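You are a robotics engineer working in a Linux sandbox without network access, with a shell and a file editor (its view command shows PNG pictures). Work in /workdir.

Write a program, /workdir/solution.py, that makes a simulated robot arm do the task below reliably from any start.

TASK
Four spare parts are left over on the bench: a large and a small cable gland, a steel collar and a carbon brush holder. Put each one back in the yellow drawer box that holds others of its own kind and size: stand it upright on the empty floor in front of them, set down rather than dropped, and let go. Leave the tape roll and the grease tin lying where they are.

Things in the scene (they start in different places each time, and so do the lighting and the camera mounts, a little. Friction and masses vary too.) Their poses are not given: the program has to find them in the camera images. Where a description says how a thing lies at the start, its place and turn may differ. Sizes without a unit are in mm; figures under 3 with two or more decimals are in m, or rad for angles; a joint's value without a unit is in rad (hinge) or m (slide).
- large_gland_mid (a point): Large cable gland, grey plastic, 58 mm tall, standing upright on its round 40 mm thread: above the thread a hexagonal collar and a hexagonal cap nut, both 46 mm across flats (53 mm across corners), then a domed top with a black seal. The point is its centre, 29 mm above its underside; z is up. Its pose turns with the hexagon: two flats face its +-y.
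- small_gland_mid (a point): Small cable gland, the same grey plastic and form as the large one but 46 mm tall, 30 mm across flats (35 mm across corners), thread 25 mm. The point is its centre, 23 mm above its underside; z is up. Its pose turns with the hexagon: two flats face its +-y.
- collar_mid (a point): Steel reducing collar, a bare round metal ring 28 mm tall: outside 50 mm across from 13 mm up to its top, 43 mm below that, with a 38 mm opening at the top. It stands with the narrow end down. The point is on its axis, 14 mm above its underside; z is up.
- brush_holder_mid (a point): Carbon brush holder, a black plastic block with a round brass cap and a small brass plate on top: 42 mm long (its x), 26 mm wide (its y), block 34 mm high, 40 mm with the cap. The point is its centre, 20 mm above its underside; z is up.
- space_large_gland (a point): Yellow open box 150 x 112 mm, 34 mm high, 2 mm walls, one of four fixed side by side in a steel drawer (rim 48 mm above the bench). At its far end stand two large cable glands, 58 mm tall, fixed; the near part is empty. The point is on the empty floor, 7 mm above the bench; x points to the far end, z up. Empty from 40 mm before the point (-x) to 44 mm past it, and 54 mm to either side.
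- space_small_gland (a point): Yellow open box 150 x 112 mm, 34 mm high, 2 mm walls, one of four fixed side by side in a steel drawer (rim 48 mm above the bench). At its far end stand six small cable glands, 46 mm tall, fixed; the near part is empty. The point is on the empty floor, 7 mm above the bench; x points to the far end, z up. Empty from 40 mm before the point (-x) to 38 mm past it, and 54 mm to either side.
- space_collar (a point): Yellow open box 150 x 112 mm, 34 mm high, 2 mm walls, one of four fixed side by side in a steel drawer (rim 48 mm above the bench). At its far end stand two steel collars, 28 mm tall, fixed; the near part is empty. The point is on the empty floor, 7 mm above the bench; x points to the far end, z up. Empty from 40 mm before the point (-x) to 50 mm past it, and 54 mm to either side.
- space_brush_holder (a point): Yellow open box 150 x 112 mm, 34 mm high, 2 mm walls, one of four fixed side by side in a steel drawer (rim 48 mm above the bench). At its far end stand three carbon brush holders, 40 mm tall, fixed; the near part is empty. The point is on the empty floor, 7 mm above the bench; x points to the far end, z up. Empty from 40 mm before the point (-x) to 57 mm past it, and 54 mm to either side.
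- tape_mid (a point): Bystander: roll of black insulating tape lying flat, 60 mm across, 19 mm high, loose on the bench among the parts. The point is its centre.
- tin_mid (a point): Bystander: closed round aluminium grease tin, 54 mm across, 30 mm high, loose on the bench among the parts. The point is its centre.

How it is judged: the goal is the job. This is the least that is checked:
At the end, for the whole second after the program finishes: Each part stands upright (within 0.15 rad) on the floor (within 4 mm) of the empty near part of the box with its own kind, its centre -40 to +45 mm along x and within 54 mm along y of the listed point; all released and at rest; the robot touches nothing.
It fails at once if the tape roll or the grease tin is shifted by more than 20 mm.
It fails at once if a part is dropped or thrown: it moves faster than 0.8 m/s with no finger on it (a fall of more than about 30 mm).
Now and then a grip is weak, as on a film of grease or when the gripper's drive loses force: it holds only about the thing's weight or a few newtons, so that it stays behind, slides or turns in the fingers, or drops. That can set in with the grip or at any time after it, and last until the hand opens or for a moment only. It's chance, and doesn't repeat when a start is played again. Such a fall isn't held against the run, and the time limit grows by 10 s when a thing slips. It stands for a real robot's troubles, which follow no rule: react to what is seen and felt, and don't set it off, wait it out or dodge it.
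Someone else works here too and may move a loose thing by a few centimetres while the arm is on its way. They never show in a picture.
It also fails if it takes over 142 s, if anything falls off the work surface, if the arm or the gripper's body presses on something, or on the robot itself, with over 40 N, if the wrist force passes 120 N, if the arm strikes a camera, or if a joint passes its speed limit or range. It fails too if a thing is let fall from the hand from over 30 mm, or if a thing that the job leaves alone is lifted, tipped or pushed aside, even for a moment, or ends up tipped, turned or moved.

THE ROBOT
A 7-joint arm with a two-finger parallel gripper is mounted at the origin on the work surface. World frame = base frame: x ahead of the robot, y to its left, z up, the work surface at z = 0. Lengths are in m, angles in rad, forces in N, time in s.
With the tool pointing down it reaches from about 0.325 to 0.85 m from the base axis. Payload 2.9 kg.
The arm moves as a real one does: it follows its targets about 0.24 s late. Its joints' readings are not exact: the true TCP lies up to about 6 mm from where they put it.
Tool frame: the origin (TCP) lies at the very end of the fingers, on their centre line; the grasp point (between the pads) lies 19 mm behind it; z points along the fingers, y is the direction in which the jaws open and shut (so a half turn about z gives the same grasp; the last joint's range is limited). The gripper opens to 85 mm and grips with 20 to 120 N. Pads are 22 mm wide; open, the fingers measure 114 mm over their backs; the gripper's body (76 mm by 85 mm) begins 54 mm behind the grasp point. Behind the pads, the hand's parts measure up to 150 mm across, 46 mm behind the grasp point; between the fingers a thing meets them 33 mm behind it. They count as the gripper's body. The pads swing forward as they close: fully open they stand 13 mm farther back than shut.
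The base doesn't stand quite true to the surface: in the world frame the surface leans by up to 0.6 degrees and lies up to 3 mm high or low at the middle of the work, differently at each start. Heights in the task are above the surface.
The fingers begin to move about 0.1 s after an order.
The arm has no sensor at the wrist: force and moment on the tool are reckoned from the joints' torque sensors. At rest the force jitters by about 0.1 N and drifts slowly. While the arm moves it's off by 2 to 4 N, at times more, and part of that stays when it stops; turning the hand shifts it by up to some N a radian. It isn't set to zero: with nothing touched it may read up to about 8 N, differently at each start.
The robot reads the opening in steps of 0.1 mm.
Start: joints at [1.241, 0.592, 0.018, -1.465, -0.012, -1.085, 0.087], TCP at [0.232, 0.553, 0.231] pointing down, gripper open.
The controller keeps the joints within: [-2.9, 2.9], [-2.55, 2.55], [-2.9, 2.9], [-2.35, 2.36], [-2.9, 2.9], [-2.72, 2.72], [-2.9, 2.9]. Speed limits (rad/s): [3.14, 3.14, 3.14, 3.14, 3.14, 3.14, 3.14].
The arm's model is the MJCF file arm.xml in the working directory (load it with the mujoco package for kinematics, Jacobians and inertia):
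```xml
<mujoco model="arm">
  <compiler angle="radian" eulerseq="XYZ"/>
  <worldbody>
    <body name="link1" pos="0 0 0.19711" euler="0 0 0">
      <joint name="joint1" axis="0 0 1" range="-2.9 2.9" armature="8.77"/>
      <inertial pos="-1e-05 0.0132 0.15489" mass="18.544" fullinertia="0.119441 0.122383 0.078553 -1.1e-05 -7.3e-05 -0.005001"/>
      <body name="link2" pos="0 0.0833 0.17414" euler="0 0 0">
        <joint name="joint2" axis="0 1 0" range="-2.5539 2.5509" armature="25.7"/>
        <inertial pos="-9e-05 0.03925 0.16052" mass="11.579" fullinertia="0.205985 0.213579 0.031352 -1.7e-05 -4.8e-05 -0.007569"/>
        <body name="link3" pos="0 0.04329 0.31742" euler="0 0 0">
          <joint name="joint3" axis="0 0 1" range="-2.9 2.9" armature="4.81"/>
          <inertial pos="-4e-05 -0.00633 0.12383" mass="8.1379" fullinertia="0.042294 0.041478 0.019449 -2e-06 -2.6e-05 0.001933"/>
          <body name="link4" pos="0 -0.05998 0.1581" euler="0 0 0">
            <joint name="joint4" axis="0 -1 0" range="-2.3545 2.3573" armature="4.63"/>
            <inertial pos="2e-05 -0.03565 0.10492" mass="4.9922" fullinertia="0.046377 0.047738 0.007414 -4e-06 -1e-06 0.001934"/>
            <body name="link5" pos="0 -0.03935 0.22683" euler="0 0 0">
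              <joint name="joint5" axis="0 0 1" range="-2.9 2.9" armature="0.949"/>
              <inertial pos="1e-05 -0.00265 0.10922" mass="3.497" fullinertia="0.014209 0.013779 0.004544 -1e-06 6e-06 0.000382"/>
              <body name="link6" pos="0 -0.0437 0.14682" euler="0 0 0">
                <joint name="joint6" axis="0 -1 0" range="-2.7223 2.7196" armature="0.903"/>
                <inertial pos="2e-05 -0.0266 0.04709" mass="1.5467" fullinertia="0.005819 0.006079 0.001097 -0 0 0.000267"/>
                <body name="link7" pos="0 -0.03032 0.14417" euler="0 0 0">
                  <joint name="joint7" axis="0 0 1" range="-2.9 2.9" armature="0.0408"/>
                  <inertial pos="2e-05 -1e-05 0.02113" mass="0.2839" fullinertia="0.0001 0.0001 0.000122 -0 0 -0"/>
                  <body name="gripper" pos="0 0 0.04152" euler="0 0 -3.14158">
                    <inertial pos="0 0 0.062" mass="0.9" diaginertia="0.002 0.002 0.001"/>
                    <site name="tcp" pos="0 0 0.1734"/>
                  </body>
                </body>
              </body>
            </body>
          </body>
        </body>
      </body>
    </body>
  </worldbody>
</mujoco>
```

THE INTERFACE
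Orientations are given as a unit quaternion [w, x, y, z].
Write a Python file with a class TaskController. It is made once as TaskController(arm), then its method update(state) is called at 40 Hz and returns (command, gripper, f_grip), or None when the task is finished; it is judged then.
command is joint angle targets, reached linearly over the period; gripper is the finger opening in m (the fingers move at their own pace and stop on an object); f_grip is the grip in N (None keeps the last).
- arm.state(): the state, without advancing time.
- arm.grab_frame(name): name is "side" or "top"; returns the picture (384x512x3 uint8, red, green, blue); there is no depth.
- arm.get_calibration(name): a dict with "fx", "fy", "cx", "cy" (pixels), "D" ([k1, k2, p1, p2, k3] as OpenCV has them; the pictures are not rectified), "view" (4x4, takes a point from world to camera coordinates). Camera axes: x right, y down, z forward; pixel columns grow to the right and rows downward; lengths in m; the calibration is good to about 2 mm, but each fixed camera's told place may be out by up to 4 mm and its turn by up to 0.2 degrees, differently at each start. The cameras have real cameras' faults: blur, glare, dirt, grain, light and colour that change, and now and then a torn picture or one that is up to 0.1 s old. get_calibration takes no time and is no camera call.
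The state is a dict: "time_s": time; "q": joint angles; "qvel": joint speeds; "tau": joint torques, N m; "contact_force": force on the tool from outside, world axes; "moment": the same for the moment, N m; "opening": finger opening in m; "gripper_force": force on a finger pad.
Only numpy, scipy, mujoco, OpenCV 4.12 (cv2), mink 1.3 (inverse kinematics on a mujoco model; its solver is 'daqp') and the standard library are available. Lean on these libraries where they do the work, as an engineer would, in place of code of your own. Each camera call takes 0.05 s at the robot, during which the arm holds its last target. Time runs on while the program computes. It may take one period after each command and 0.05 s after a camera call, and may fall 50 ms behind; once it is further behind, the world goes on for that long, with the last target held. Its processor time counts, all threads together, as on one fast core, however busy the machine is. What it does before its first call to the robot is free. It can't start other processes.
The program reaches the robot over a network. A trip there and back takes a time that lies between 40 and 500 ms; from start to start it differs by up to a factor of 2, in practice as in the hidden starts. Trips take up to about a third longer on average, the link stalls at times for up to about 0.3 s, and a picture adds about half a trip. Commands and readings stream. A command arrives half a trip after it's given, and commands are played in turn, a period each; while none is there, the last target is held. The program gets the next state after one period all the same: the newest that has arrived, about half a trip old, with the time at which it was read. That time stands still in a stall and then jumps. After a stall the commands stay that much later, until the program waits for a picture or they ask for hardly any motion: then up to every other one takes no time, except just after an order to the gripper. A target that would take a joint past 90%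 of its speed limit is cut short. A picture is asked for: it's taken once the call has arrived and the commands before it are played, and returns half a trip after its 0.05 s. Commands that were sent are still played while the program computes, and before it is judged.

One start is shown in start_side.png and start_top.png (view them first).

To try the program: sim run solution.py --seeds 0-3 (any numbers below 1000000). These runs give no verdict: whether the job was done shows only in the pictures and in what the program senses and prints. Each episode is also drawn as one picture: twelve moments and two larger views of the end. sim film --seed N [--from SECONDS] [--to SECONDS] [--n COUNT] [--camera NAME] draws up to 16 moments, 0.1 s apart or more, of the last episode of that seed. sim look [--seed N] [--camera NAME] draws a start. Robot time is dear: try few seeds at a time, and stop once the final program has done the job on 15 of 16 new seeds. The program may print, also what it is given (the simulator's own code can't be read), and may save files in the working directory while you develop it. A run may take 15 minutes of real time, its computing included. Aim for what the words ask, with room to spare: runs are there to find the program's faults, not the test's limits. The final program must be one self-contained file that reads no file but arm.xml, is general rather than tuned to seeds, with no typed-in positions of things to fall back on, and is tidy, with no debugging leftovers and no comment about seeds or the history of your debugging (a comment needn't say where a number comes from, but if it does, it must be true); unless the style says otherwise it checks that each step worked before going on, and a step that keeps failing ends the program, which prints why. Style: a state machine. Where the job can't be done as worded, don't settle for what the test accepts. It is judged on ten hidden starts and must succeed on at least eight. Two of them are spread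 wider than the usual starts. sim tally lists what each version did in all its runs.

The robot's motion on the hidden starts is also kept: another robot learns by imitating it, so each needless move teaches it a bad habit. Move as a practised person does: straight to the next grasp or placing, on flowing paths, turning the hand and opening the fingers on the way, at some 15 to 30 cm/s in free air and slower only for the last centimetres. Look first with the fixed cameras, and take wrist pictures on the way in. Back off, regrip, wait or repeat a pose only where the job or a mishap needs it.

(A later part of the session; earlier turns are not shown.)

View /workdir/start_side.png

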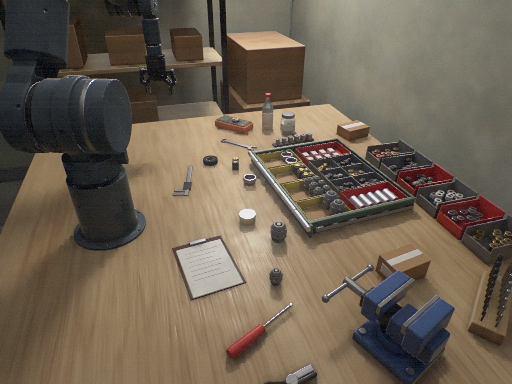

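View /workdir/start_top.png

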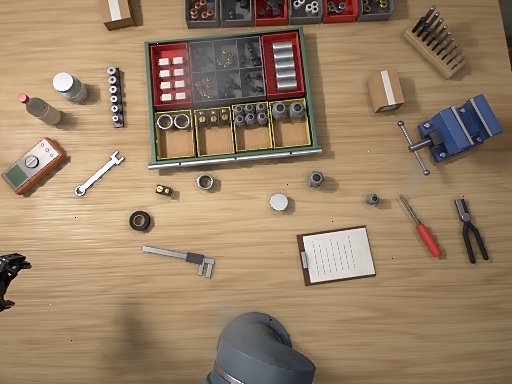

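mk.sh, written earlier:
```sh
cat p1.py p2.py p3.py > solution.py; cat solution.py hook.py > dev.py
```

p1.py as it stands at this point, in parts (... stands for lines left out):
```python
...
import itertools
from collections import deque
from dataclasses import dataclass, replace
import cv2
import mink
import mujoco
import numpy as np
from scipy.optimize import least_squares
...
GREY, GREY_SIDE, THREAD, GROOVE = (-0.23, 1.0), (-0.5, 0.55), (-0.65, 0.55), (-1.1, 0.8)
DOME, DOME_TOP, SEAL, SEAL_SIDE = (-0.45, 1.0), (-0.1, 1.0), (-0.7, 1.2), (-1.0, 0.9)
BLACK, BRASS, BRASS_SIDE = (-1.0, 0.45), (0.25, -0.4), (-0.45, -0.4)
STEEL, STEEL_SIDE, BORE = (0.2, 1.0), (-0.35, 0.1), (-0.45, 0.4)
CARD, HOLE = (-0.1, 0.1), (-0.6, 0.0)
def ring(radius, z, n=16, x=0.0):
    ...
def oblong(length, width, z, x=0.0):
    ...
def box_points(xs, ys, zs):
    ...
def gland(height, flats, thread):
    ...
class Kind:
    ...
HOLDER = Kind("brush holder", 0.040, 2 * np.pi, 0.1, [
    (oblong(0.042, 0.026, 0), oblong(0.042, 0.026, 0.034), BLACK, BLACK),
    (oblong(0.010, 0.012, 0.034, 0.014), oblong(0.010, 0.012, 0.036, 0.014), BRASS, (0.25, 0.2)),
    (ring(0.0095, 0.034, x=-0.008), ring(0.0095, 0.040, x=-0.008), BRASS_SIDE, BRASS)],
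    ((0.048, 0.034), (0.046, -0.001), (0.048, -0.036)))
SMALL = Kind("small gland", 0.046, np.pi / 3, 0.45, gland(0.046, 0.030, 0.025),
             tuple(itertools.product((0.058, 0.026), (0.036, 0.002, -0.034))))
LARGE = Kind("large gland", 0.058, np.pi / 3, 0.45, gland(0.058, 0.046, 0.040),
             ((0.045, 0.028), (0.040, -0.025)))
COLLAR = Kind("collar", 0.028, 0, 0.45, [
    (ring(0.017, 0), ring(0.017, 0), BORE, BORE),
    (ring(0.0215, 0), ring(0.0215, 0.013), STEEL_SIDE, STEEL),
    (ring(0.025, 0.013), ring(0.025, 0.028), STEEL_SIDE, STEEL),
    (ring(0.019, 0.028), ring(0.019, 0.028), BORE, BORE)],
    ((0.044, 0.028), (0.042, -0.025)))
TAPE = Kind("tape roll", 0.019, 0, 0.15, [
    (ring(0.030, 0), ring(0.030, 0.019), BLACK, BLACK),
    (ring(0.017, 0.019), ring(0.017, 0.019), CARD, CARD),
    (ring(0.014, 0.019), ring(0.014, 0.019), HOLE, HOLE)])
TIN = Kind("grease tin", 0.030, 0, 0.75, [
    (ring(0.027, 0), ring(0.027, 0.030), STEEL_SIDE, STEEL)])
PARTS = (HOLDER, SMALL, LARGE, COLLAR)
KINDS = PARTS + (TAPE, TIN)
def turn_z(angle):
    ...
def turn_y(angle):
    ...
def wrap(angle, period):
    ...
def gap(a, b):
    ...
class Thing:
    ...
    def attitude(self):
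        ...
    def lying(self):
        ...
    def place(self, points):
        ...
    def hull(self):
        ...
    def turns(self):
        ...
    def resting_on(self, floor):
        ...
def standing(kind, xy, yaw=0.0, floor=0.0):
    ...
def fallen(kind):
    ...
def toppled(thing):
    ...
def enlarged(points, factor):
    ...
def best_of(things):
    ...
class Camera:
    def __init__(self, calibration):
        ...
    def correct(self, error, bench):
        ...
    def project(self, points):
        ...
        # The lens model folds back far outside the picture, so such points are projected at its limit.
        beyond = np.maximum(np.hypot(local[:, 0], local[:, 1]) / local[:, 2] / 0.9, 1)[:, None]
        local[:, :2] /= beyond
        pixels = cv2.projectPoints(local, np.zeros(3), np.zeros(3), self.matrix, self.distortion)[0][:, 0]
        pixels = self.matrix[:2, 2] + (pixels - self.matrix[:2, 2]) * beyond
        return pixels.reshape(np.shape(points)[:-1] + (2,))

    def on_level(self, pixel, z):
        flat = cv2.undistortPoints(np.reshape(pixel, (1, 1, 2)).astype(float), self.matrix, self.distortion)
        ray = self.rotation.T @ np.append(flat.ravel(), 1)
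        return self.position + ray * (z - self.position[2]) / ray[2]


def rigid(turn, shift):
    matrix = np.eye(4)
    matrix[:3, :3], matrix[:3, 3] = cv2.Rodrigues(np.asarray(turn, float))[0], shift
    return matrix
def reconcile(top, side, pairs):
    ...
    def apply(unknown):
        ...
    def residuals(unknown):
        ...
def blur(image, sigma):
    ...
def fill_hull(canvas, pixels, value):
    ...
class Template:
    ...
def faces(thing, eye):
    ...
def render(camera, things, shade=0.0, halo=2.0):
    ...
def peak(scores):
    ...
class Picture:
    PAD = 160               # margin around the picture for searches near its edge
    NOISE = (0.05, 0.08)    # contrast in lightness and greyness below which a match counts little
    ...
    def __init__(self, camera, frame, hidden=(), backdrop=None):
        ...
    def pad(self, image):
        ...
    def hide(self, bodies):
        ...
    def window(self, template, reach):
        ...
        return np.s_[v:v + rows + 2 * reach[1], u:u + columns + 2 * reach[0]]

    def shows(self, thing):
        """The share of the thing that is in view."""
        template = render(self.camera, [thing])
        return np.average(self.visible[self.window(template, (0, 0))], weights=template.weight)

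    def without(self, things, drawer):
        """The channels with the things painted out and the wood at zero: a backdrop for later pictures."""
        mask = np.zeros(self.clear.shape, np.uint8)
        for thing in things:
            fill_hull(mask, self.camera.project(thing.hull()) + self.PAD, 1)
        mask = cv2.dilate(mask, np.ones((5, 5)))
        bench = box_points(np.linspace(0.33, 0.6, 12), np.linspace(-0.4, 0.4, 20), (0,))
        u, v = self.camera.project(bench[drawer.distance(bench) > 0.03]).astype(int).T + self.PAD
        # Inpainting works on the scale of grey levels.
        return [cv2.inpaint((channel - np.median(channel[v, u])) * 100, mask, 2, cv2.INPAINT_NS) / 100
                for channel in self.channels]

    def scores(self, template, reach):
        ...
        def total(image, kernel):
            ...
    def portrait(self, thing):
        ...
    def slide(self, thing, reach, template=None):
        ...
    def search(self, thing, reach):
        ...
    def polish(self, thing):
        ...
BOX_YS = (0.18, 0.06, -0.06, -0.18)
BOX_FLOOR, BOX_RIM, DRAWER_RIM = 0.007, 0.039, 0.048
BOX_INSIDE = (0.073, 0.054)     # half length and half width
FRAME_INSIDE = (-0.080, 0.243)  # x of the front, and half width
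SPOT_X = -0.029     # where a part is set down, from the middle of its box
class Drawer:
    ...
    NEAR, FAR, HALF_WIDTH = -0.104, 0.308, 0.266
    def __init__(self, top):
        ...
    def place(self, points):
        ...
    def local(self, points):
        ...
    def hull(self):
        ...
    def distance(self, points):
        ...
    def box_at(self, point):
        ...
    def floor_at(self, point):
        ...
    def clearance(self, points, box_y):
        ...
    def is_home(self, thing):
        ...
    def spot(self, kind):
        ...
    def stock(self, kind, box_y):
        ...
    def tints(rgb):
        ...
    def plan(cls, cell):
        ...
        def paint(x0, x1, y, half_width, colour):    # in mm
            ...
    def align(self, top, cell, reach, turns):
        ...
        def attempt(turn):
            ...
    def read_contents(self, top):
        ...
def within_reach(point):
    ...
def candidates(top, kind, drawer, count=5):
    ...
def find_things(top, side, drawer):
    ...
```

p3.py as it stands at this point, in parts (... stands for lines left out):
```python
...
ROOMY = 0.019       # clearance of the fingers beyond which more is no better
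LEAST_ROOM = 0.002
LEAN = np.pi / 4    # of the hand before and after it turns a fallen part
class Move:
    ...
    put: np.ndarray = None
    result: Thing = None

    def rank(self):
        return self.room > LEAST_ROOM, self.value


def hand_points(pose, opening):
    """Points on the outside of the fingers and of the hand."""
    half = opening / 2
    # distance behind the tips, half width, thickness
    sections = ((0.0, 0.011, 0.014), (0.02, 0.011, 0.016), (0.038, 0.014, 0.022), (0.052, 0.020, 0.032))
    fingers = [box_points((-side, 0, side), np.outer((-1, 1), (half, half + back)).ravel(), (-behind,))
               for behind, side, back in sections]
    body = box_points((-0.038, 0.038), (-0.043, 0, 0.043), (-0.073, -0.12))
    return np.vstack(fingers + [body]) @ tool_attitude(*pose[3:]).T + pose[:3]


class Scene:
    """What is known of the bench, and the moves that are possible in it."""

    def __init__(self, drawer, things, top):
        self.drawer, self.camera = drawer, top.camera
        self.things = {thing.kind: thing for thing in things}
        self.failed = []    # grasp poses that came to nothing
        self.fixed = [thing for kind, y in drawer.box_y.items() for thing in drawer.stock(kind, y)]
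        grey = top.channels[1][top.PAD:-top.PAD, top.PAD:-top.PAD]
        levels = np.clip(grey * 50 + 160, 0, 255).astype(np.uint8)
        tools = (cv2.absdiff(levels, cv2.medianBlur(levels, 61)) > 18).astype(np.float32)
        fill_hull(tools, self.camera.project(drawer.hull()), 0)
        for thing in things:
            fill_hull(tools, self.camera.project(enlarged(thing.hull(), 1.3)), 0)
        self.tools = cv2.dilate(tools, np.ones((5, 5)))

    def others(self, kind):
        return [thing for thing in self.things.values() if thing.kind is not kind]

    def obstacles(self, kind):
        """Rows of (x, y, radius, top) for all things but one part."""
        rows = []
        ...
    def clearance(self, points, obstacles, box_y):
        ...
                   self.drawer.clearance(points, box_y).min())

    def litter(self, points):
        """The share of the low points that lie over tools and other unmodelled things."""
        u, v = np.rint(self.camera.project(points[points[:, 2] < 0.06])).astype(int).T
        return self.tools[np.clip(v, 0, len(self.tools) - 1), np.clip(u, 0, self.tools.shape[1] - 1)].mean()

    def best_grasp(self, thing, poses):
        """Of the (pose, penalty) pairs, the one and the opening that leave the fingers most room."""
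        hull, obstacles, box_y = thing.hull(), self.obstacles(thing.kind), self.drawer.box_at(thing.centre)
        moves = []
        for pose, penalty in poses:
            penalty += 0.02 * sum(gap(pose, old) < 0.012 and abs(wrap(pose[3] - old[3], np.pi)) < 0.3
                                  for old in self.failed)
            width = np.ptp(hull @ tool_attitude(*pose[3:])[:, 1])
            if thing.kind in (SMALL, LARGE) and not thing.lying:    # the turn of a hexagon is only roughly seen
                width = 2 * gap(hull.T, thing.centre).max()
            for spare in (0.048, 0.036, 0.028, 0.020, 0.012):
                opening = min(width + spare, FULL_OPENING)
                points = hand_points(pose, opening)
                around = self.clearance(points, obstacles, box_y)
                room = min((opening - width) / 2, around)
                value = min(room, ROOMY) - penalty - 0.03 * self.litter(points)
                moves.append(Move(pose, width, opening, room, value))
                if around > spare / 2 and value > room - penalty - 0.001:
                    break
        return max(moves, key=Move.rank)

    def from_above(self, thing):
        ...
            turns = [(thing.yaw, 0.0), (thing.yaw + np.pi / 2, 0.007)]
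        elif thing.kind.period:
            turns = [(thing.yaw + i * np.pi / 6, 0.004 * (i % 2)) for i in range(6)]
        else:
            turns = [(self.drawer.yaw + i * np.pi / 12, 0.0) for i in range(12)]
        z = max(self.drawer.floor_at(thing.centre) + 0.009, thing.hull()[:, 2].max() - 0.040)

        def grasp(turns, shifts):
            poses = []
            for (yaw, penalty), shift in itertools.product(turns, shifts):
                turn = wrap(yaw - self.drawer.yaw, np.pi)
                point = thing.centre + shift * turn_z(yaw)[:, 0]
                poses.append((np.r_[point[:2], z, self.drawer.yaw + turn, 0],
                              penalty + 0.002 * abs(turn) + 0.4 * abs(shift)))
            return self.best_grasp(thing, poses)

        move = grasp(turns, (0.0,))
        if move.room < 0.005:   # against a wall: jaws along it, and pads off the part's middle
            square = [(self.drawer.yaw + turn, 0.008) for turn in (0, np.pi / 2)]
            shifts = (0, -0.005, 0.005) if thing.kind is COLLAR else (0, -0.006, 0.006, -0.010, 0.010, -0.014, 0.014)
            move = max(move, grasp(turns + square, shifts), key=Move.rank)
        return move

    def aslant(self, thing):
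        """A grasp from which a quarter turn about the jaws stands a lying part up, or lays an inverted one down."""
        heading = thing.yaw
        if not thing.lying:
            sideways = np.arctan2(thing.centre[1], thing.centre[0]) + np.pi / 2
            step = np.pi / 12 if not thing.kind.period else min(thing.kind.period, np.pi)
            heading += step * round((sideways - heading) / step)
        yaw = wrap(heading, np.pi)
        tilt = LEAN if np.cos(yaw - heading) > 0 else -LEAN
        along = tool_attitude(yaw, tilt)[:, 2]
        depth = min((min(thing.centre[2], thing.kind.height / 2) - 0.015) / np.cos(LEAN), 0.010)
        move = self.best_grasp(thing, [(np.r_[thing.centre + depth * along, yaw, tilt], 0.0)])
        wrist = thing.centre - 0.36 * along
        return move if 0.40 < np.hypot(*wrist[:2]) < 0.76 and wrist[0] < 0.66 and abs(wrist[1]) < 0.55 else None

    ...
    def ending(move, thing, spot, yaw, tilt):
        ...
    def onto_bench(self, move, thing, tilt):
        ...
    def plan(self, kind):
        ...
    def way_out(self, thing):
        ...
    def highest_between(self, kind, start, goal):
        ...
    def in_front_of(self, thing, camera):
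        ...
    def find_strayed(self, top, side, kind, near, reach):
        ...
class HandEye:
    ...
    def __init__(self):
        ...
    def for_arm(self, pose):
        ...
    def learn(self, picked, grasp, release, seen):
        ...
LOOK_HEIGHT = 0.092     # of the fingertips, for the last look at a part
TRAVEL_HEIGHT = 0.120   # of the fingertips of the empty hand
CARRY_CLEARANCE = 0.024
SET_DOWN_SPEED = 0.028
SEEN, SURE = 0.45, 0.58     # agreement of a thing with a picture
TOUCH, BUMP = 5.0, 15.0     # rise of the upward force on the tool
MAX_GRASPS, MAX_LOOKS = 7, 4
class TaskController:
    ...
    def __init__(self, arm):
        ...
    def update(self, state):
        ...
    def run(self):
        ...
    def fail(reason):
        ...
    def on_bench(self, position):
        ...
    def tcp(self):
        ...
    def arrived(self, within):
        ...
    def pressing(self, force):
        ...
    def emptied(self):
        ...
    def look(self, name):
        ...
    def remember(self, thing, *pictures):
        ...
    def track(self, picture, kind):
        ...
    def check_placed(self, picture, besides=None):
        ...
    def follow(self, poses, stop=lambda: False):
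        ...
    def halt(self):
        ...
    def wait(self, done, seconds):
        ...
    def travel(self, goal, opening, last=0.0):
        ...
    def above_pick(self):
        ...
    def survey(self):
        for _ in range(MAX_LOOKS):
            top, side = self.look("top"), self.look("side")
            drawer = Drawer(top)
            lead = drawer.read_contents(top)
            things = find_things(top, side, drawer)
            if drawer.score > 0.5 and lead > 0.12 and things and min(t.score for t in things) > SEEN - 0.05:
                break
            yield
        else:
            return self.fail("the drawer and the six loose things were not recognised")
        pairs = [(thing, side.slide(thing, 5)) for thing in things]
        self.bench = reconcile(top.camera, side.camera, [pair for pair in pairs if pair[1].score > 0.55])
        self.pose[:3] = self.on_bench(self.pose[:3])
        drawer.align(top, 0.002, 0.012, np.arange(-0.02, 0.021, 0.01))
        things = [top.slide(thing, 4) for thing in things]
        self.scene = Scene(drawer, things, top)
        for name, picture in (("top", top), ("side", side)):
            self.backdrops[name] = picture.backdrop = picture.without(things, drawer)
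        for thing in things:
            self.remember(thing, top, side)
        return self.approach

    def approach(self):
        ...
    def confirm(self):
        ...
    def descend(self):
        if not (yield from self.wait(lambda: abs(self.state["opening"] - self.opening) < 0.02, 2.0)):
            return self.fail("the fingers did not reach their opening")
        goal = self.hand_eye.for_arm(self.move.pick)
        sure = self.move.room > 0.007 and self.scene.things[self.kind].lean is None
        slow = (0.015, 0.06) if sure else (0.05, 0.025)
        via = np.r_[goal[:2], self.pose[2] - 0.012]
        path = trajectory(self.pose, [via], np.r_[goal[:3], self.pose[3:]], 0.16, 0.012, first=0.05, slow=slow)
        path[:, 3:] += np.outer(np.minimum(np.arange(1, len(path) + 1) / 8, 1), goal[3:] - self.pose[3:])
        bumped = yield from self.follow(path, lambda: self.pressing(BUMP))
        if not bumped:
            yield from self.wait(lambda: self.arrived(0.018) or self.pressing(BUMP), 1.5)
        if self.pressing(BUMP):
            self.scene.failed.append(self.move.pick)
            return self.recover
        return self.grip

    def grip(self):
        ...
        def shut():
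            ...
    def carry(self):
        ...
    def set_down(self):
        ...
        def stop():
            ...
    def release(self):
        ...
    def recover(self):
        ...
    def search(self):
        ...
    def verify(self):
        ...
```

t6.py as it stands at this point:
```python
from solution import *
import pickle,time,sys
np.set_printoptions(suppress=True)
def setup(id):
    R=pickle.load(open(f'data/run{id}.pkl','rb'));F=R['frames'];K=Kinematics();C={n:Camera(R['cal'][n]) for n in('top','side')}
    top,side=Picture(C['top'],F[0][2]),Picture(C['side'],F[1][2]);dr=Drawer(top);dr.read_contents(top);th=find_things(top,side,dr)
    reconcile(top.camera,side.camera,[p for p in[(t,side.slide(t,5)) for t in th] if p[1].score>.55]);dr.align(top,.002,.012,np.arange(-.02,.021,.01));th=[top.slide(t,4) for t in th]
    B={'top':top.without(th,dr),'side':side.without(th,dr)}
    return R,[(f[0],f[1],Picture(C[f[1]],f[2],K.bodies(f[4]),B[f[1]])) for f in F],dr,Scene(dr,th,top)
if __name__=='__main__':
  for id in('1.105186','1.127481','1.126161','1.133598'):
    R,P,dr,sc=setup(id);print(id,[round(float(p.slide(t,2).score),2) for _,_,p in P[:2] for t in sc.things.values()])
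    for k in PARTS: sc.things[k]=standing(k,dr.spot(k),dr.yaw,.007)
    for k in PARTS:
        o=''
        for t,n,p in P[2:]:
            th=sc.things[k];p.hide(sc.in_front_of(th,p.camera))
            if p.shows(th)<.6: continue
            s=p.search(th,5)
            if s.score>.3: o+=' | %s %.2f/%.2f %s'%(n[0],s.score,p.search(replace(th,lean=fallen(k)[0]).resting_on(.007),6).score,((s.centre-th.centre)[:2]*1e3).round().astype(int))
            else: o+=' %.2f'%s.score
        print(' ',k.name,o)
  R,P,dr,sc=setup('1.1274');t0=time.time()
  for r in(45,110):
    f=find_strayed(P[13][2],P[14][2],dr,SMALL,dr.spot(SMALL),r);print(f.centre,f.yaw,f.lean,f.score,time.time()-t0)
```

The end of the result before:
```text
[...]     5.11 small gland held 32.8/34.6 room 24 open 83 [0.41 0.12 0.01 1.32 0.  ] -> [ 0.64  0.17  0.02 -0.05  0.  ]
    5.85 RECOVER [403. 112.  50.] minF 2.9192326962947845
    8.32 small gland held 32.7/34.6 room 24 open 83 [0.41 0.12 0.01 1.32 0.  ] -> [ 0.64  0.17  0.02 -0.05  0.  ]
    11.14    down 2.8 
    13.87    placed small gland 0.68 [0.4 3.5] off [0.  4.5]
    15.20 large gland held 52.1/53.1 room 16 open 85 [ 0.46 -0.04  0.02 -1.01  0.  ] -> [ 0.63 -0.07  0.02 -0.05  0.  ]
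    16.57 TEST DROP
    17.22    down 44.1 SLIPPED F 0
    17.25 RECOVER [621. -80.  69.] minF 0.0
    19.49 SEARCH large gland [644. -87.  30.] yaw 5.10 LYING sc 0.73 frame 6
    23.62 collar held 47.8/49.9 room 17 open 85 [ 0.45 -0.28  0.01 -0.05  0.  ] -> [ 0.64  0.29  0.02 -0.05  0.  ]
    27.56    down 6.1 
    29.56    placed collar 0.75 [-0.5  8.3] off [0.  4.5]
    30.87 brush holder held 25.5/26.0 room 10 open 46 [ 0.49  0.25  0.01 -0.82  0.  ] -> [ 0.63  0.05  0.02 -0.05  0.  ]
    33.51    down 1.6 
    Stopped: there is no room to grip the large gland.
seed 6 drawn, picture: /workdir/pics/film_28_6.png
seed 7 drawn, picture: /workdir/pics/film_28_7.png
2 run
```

```bash
cd /workdir; sim run solution.py --seeds 100-107 | cut -c1-220
```

```text
seed 100: ran (35.54 s, 1.09 s of it while the program computed)
  peaks (forces smoothed over 0.04 s; joint_speed as a share of its limit): {'wrist_N': 16.88, 'joint_speed': 0.52}
  printed:
    Done: all four parts stand in their boxes.
seed 101: ran (35.9 s, 1.2 s of it while the program computed)
  peaks (forces smoothed over 0.04 s; joint_speed as a share of its limit): {'wrist_N': 39.15, 'joint_speed': 0.26}
  printed:
    Done: all four parts stand in their boxes.
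seed 102: ran (30.47 s, 1.04 s of it while the program computed)
  peaks (forces smoothed over 0.04 s; joint_speed as a share of its limit): {'wrist_N': 28.57, 'joint_speed': 0.28}; upsets: ['large_gland was moved 26 mm at 5.8 s']
  printed:
    Done: all four parts stand in their boxes.
seed 103: ran (32.33 s, 1.22 s of it while the program computed)
  peaks (forces smoothed over 0.04 s; joint_speed as a share of its limit): {'wrist_N': 42.55, 'joint_speed': 0.44}; upsets: ['large_gland was moved 18 mm at 3.8 s']
  printed:
    Done: all four parts stand in their boxes.
seed 104: stopped at 6.17 s: the force at the wrist passed 120 N (6.17 s, 0.82 s of it while the program computed)
  peaks (forces smoothed over 0.04 s; joint_speed as a share of its limit): {'wrist_N': 124.44, 'joint_speed': 0.24}
seed 105: ran (34.38 s, 1.16 s of it while the program computed)
  peaks (forces smoothed over 0.04 s; joint_speed as a share of its limit): {'wrist_N': 28.46, 'joint_speed': 0.23}; upsets: ['large_gland was moved 29 mm at 3.7 s']
  printed:
    Done: all four parts stand in their boxes.
seed 106: ran (31.57 s, 1.1 s of it while the program computed)
  peaks (forces smoothed over 0.04 s; joint_speed as a share of its limit): {'wrist_N': 42.69, 'joint_speed': 0.37}
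  printed:
    Done: all four parts stand in their boxes.
seed 107: ran (36.83 s, 1.43 s of it while the program computed)
  peaks (forces smoothed over 0.04 s; joint_speed as a share of its limit): {'wrist_N': 23.73, 'joint_speed': 0.53}
  printed:
    Done: all four parts stand in their boxes.
seed 100 drawn, picture: /workdir/pics/film_36_100.png
seed 101 drawn, picture: /workdir/pics/film_36_101.png
seed 102 drawn, picture: /workdir/pics/film_36_102.png
seed 103 drawn, picture: /workdir/pics/film_36_103.png
seed 104 drawn, picture: /workdir/pics/film_36_104.png
seed 105 drawn, picture: /workdir/pics/film_36_105.png
seed 106 drawn, picture: /workdir/pics/film_36_106.png
seed 107 drawn, picture: /workdir/pics/film_36_107.png
8 run
```

View /workdir/pics/film_36_104.png

```bash
cd /workdir; sim run dev.py --seeds 104 | cut -c1-200
```

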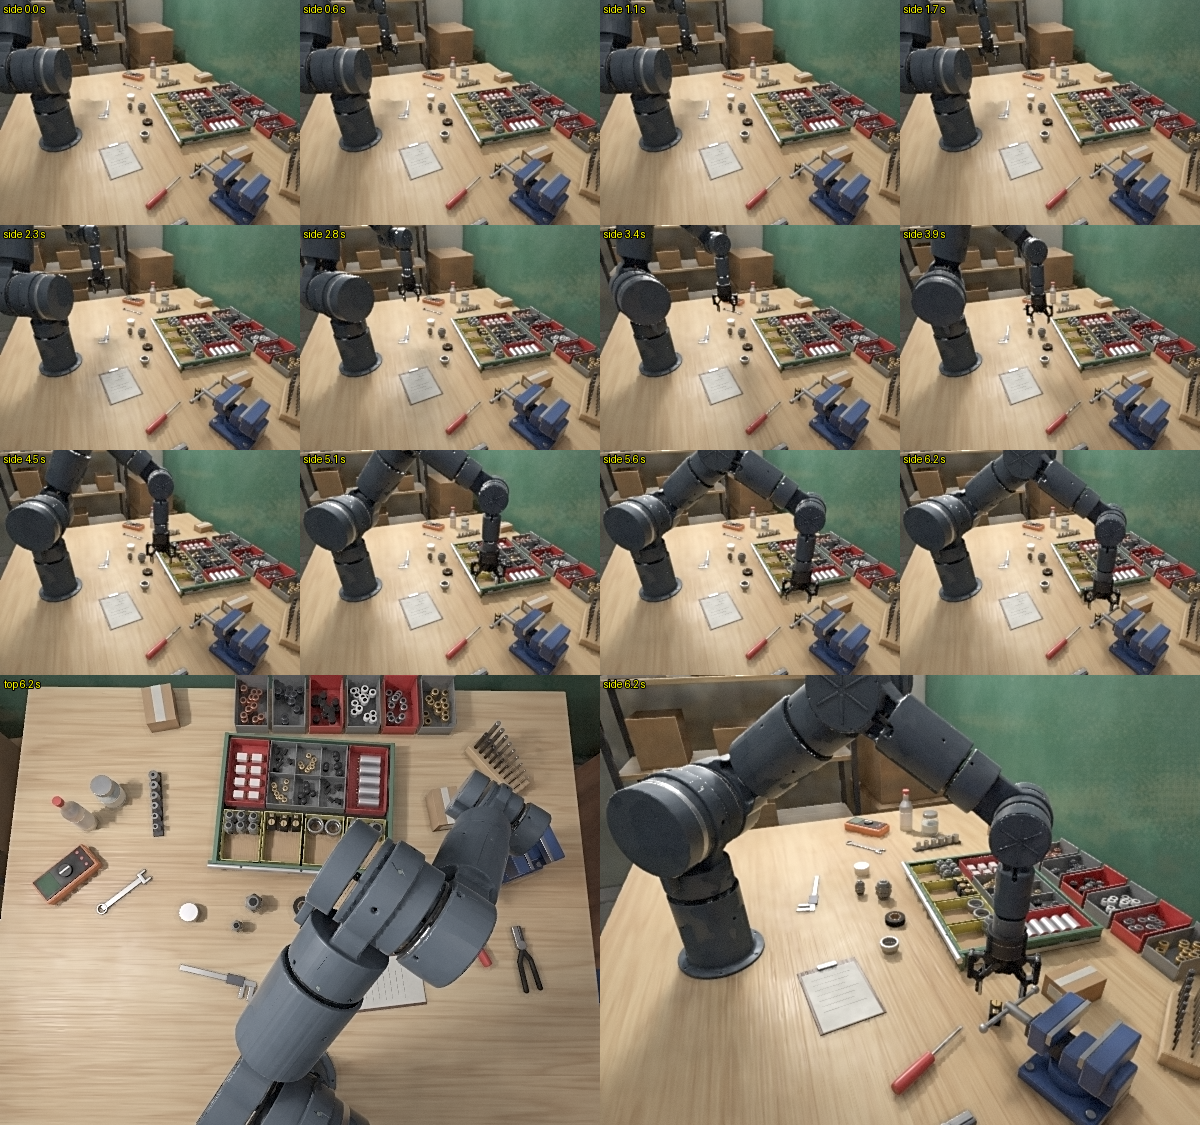

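```text
seed 104: stopped at 6.16 s: the force at the wrist passed 120 N (6.16 s, 0.8 s of it while the program computed)
  peaks (forces smoothed over 0.04 s; joint_speed as a share of its limit): {'wrist_N': 125.04, 'joint_speed': 0.24}
  printed:
    id 1.119650
    0.28 scores [0.77, 0.8, 0.81, 0.71, 0.86, 0.9]
    6.11 RECOVER [ 562. -440.   65.] minF 0.0
seed 104 drawn, picture: /workdir/pics/film_37_104.png
1 run
```

```bash
cd /workdir; cat > t12.py <<'E'
from t6 import *
R,P,dr,sc=setup('1.119650');top,side=P[0][2],P[1][2];h=sc.things[HOLDER];m=sc.plan(HOLDER);print(h.centre,h.yaw,m)
ims=[]
for p,b in((top,(350,90)),(side,(300,240))):
    im=cv2.resize(p.rgb[b[1]:b[1]+110,b[0]:b[0]+130,::-1].astype(np.uint8),None,fx=6,fy=6,interpolation=cv2.INTER_CUBIC)
    for q in hand_points(m.pick,m.opening)[:48]: cv2.circle(im,tuple(((p.camera.project(q)-b+.5)*6).astype(int).tolist()),2,(0,0,255))
    ims.append(im)
ims.append(cv2.resize(np.dstack([sc.tools[90:200,350:440]*255]*3).astype(np.uint8),None,fx=6,fy=6))
cv2.imwrite('pics/a.png',np.hstack(ims))
E
python3 t12.py
```

View /workdir/pics/a.png

```text
[ 0.55859273 -0.43323518  0.02      ] 4.198051536079834 Move(pick=array([ 0.55859273, -0.43323518,  0.009     ,  1.05645888,  0.        ]), width=np.float64(0.026000000000000023), opening=np.float64(0.07400000000000002), room=np.float64(0.024), value=np.float64(0.015094700868938382), put=array([ 0.63208612,  0.04649864,  0.016     , -0.06285739,  0.        ]), result=Thing(kind=Kind(name='brush holder', height=0.04, period=6.283185307179586, by_colour=0.1, solids=[(array([[ 0.021,  0.013,  0.   ],
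       [-0.021,  0.013,  0.   ],
       [-0.021, -0.013,  0.   ],
       [ 0.021, -0.013,  0.   ]]), array([[ 0.021,  0.013,  0.034],
       [-0.021,  0.013,  0.034],
       [-0.021, -0.013,  0.034],
       [ 0.021, -0.013,  0.034]]), (-1.0, 0.45), (-1.0, 0.45)), (array([[ 0.019,  0.006,  0.034],
       [ 0.009,  0.006,  0.034],
       [ 0.009, -0.006,  0.034],
       [ 0.019, -0.006,  0.034]]), array([[ 0.019,  0.006,  0.036],
       [ 0.009,  0.006,  0.036],
       [ 0.009, -0.006,  0.036],
       [ 0.019, -0.006,  0.036]]), (0.25, -0.4), (0.25, 0.2)), (array([[ 0.0015    ,  0.        ,  0.034     ],
       [ 0.00077686,  0.00363549,  0.034     ],
       [-0.00128249,  0.00671751,  0.034     ],
       [-0.00436451,  0.00877686,  0.034     ],
       [-0.008     ,  0.0095    ,  0.034     ],
       [-0.01163549,  0.00877686,  0.034     ],
       [-0.01471751,  0.00671751,  0.034     ],
       [-0.01677686,  0.00363549,  0.034     ],
       [-0.0175    ,  0.        ,  0.034     ],
       [-0.01677686, -0.00363549,  0.034     ],
       [-0.01471751, -0.00671751,  0.034     ],
       [-0.01163549, -0.00877686,  0.034     ],
       [-0.008     , -0.0095    ,  0.034     ],
       [-0.00436451, -0.00877686,  0.034     ],
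       [-0.00128249, -0.00671751,  0.034     ],
       [ 0.00077686, -0.00363549,  0.034     ]]), array([[ 0.0015    ,  0.        ,  0.04      ],
       [ 0.00077686,  0.00363549,  0.04      ],
       [-0.00128249,  0.00671751,  0.04      ],
       [-0.00436451,  0.00877686,  0.04      ],
       [-0.008     ,  0.0095    ,  0.04      ],
       [-0.01163549,  0.00877686,  0.04      ],
       [-0.01471751,  0.00671751,  0.04      ],
       [-0.01677686,  0.00363549,  0.04      ],
       [-0.0175    ,  0.        ,  0.04      ],
       [-0.01677686, -0.00363549,  0.04      ],
       [-0.01471751, -0.00671751,  0.04      ],
       [-0.01163549, -0.00877686,  0.04      ],
       [-0.008     , -0.0095    ,  0.04      ],
       [-0.00436451, -0.00877686,  0.04      ],
       [-0.00128249, -0.00671751,  0.04      ],
       [ 0.00077686, -0.00363549,  0.04      ]]), (-0.45, -0.4), (0.25, -0.4))], stock=((0.048, 0.034), (0.046, -0.001), (0.048, -0.036))), centre=array([0.63208612, 0.04649864, 0.027     ]), yaw=np.float64(3.0787352658533536), lean=None, score=0.0))
```

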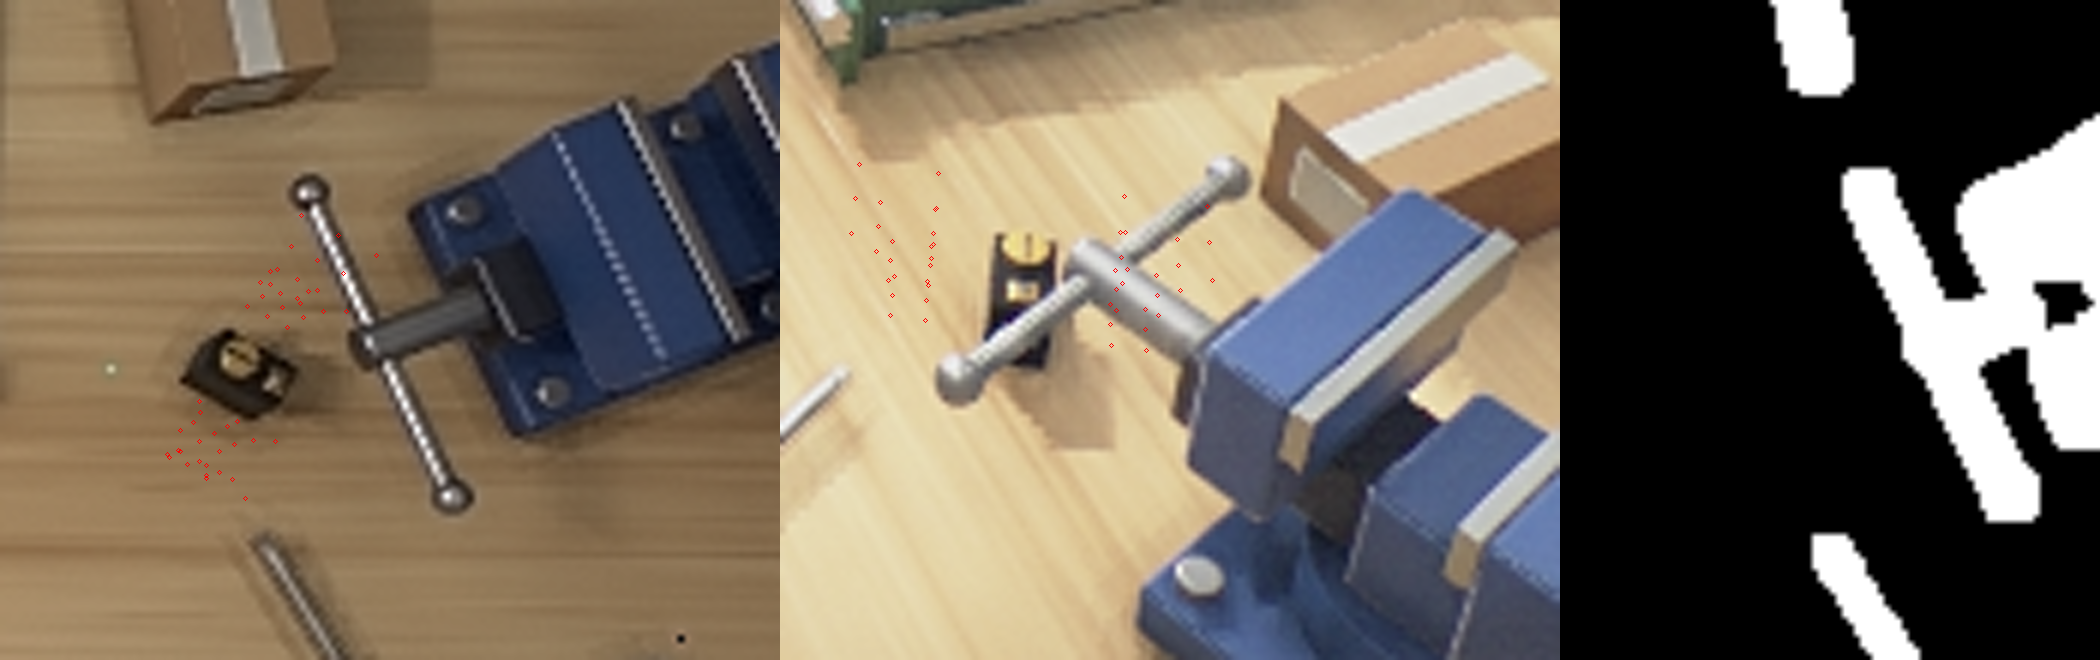

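```bash
cd /workdir; python3 - <<'E'
def rep(a,b):
    global s
    assert a in s,a
    s=s.replace(a,b)
s=open('p1.py').read()
rep('''    def on_level(self, pixel, z):
        flat = cv2.undistortPoints(np.reshape(pixel, (1, 1, 2)).astype(float), self.matrix, self.distortion)
        ray = self.rotation.T @ np.append(flat.ravel(), 1)
        return self.position + ray * (z - self.position[2]) / ray[2]
''','''    def on_level(self, pixels, z):
        """The points at height z that are seen at these pixels."""
        flat = cv2.undistortPoints(np.reshape(pixels, (-1, 1, 2)).astype(float), self.matrix, self.distortion)
        rays = np.c_[flat[:, 0], np.ones(len(flat))] @ self.rotation
        return (self.position + rays * (z - self.position[2]) / rays[:, 2:]).reshape(np.shape(pixels)[:-1] + (3,))
''')
rep('''    def without(self''','''    def unlike_wood(self, known, by_lightness=False):
        """A mask of what stands out from the bench, apart from the known bodies."""
        mask = np.zeros(self.rgb.shape[:2], np.uint8)
        for channel in self.channels[0 if by_lightness else 1:]:
            levels = np.clip(channel[self.PAD:-self.PAD, self.PAD:-self.PAD] * 50 + 160, 0, 255).astype(np.uint8)
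            mask |= cv2.absdiff(levels, cv2.medianBlur(levels, 61)) > 18
        for points in known:
            fill_hull(mask, self.camera.project(points), 0)
        return mask

    def without(self''')
s=s.rstrip()+'''


def sample(mask, camera, points):
    u, v = np.rint(camera.project(points)).astype(int).T
    return mask[np.clip(v, 0, mask.shape[0] - 1), np.clip(u, 0, mask.shape[1] - 1)]


def find_clutter(top, side, known):
    """Tools and other unmodelled things: their mask in the top picture, and the tops (x, y, z) of
    the space that both pictures allow them to fill."""
    above, aside = top.unlike_wood(known), side.unlike_wood(known, by_lightness=not side.colourful > 0.8)
    pixels = np.argwhere(above)[:, ::-1]
    ground = top.camera.on_level(pixels, 0.0) if len(pixels) else np.zeros((0, 3))
    ground = ground[(ground[:, 0] > 0.22) & (ground[:, 0] < 0.76) & (np.abs(ground[:, 1]) < 0.62)]
    tops = {}
    for z in np.arange(0.02, 0.13, 0.005) if len(ground) else ():
        points = ground + (top.camera.position - ground) * z / top.camera.position[2]
        cells = np.rint(points[sample(aside, side.camera, points) > 0, :2] / 0.004).astype(int)
        tops.update(dict.fromkeys(map(tuple, cells.tolist()), z))
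    return cv2.dilate(above, np.ones((5, 5))), np.reshape([(0.004 * i, 0.004 * j, z) for (i, j), z in tops.items()], (-1, 3))

'''
rep("by_lightness=not side.colourful > 0.8","by_lightness=side.colourful < 0.8")
rep('''    return cv2.dilate(above, np.ones((5, 5))), np.reshape([(0.004 * i, 0.004 * j, z) for (i, j), z in tops.items()], (-1, 3))''','''    tops = np.reshape([(0.004 * i, 0.004 * j, z) for (i, j), z in tops.items()], (-1, 3))
    return cv2.dilate(above, np.ones((5, 5))), tops''')
open('p1.py','w').write(s)
s=open('p3.py').read()
a=s.index('        grey = top.channels[1]');b=s.index("    def others(")
s=s[:a]+'''        known = [enlarged(drawer.hull(), 1.04)] + [enlarged(thing.hull(), 1.3) for thing in things]
        self.clutter_mask, self.clutter = find_clutter(top, side, known)

'''+s[b:]
rep("def __init__(self, drawer, things, top):","def __init__(self, drawer, things, top, side):");rep("Scene(drawer, things, top)","Scene(drawer, things, top, side)")
a=s.index("        u, v = np.rint(self.camera.project(points[points");b=s.index("    def best_grasp")
s=s[:a]+'''        return sample(self.clutter_mask, self.camera, points[points[:, 2] < 0.06]).mean()

'''+s[b:]
a=s.index("def hand_points");b=s.index("class Scene")
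s=s[:a]+'''# The outline of a finger: distance behind its tip, half width, thickness.
FINGER = np.array([(0.0, 0.011, 0.014), (0.02, 0.011, 0.016), (0.038, 0.014, 0.022), (0.052, 0.020, 0.032)])
BODY_BEHIND, BODY_HALVES = 0.073, (0.038, 0.043)


def hand_points(pose, opening):
    """Points on the outside of the fingers and of the hand."""
    half, (x, y) = opening / 2, BODY_HALVES
    fingers = [box_points((-side, 0, side), np.outer((-1, 1), (half, half + back)).ravel(), (-behind,))
               for behind, side, back in FINGER]
    body = box_points((-x, x), (-y, 0, y), (-BODY_BEHIND, -0.12))
    return np.vstack(fingers + [body]) @ tool_attitude(*pose[3:]).T + pose[:3]


def hand_clearance(pose, opening, tops):
    """The least distance of an upright hand from columns that reach up to the given points."""
    x, y, height = ((tops - pose[:3]) @ turn_z(pose[3])).T
    side, back = (np.interp(height, FINGER[:, 0], FINGER[:, i]) for i in (1, 2))
    fingers = np.max([np.abs(x) - side, np.abs(y) - opening / 2 - back, -height], axis=0)
    body = np.max([np.abs(x) - BODY_HALVES[0], np.abs(y) - BODY_HALVES[1], BODY_BEHIND - height], axis=0)
    return np.minimum(fingers, body).min(initial=np.inf)


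'''+s[b:]
rep('''        moves = []
        for pose, penalty in poses:''','''        clutter, moves = self.clutter[gap(self.clutter.T, thing.centre) < 0.12], []
        for pose, penalty in poses:''')
rep('''                room = min((opening - width) / 2, around)
                value = min(room, ROOMY) - penalty - 0.03 * self.litter(points)
                moves.append(Move(pose, width, opening, room, value))
                if around > spare / 2 and value > room - penalty - 0.001:
                    break
''','''                # Clutter may be a phantom of the two views, so it never rules a grasp out.
                unsure = np.inf if pose[4] else hand_clearance(pose, opening, clutter)
                room = min((opening - width) / 2, around, max(unsure, 2 * LEAST_ROOM))
                value = min(room, ROOMY) + 3 * min(unsure - 2 * LEAST_ROOM, 0) - penalty - 0.03 * self.litter(points)
                moves.append(Move(pose, width, opening, room, value))
                if min(around, unsure) > spare / 2 and value > room - penalty - 0.001:
                    break
''')
a=s.index("        def grasp(turns, shifts):");b=s.index("    def aslant")
s=s[:a]+'''        def grasp(turns, shifts, rises):
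            poses = []
            for (yaw, penalty), shift, rise in itertools.product(turns, shifts, rises):
                turn = wrap(yaw - self.drawer.yaw, np.pi)
                point = thing.centre + shift * turn_z(yaw)[:, 0]
                poses.append((np.r_[point[:2], z + rise, self.drawer.yaw + turn, 0],
                              penalty + 0.002 * abs(turn) + 0.4 * (abs(shift) + rise)))
            return self.best_grasp(thing, poses)

        move = grasp(turns, (0,), (0,))
        if move.room < 0.005:   # hemmed in: any turn, with the pads off the part's middle or higher up
            if len(turns) < 6:
                turns += [(self.drawer.yaw + i * np.pi / 8, 0.008) for i in range(8)]
            shifts = (0, -0.005, 0.005) + ((-0.010, 0.010, -0.014, 0.014) if thing.lying else ())
            rises = (0,) if thing.lying else (0, 0.005 if thing.kind is COLLAR else 0.010)
            move = max(move, grasp(turns, shifts, rises), key=Move.rank)
        return move

'''+s[b:]
rep("slow = (0.015, 0.06) if sure else (0.05, 0.025)","slow = (0.015, 0.06) if sure else (0.065, 0.025)")
open('p3.py','w').write(s)
E
sed -i 's/Scene(dr,th,top)/Scene(dr,th,top,side)/' t6.py; sh mk.sh; cat > t12.py <<'E'
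from t6 import *
import glob
ims=[]
for f in sorted(glob.glob('data/run1.??????.pkl')):
    id=f[8:-4];R,P,dr,sc=setup(id);o=id
    t0=time.time();find_clutter(P[0][2],P[1][2],[dr.hull()]+[t.hull() for t in sc.things.values()]);o+=' %.2f'%(time.time()-t0)
    im=np.zeros((140,310,3),np.uint8)
    for x,y,z in sc.clutter: im[np.clip(int((.77-x)/.004),0,139),np.clip(int((.62-y)/.004),0,309)]=cv2.applyColorMap(np.uint8([[z*1900]]),cv2.COLORMAP_JET)[0,0]
    for k in PARTS:
        t0=time.time();m=sc.plan(k);t1=time.time()-t0;u=hand_clearance(m.pick,m.opening,sc.clutter)
        c=sc.clutter;sc.clutter=c[:0];m0=sc.plan(k);sc.clutter=c
        if m.room<.008 or abs(m0.pick-m.pick).max()>1e-6 or m.opening!=m0.opening: o+=' | %s room %.0f(%.0f) clut %.0f open %.0f w %.0f %s t%.2f'%(k.name,m.room*1e3,m0.room*1e3,u*1e3,m.opening*1e3,m.width*1e3,m.pick[:4].round(3),t1)
        cv2.polylines(im,[cv2.convexHull((([.62,.77]-hand_points(m.pick,m.opening)[:,1::-1])/.004).astype(np.int32))],True,(255,255,255))
    print(o);ims.append(cv2.resize(im,None,fx=2,fy=2,interpolation=0))
while len(ims)%3: ims.append(ims[0]*0)
cv2.imwrite('pics/a.png',np.vstack([np.hstack(ims[i:i+3]) for i in range(0,len(ims),3)]))
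E
python3 t12.py
```

View /workdir/pics/a.png

```text
1.105186 0.03 | large gland room 6(6) clut 120 open 65 w 53 [ 0.498 -0.142  0.018 -0.048] t0.01
1.105515 0.04
1.118945 0.03 | collar room 18(18) clut 18 open 85 w 49 [0.397 0.349 0.009 0.215] t0.01
1.119136 0.04
1.119650 0.04 | brush holder room 5(24) clut 5 open 85 w 49 [ 0.557 -0.429  0.019 -1.241] t0.07
1.126161 0.04 | collar room 13(18) clut 21 open 77 w 49 [0.46  0.298 0.009 0.189] t0.01
1.126174 0.03
1.126419 0.03 | small gland room 7(7) clut 33 open 55 w 35 [0.501 0.153 0.009 0.572] t0.01 | large gland room 7(16) clut 7 open 85 w 53 [ 0.354 -0.415  0.018  0.998] t0.01
1.127481 0.04 | brush holder room 4(18) clut -3 open 85 w 41 [0.401 0.222 0.009 0.073] t0.06 | small gland room 6(6) clut 110 open 47 w 35 [0.436 0.033 0.009 0.089] t0.01 | collar room 5(5) clut 47 open 61 w 49 [0.434 0.103 0.009 0.597] t0.01
1.127500 0.03
1.130811 0.04 | small gland room 10(24) clut 10 open 55 w 35 [0.383 0.19  0.009 0.884] t0.01
1.131485 0.02
1.132696 0.04
1.132935 0.03 | collar room 18(18) clut 22 open 85 w 50 [ 0.541 -0.378  0.009 -0.464] t0.01
1.133598 0.03 | large gland room 4(8) clut -24 open 85 w 53 [0.504 0.395 0.028 1.051] t0.05
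1.141609 0.04
1.155276 0.04
```

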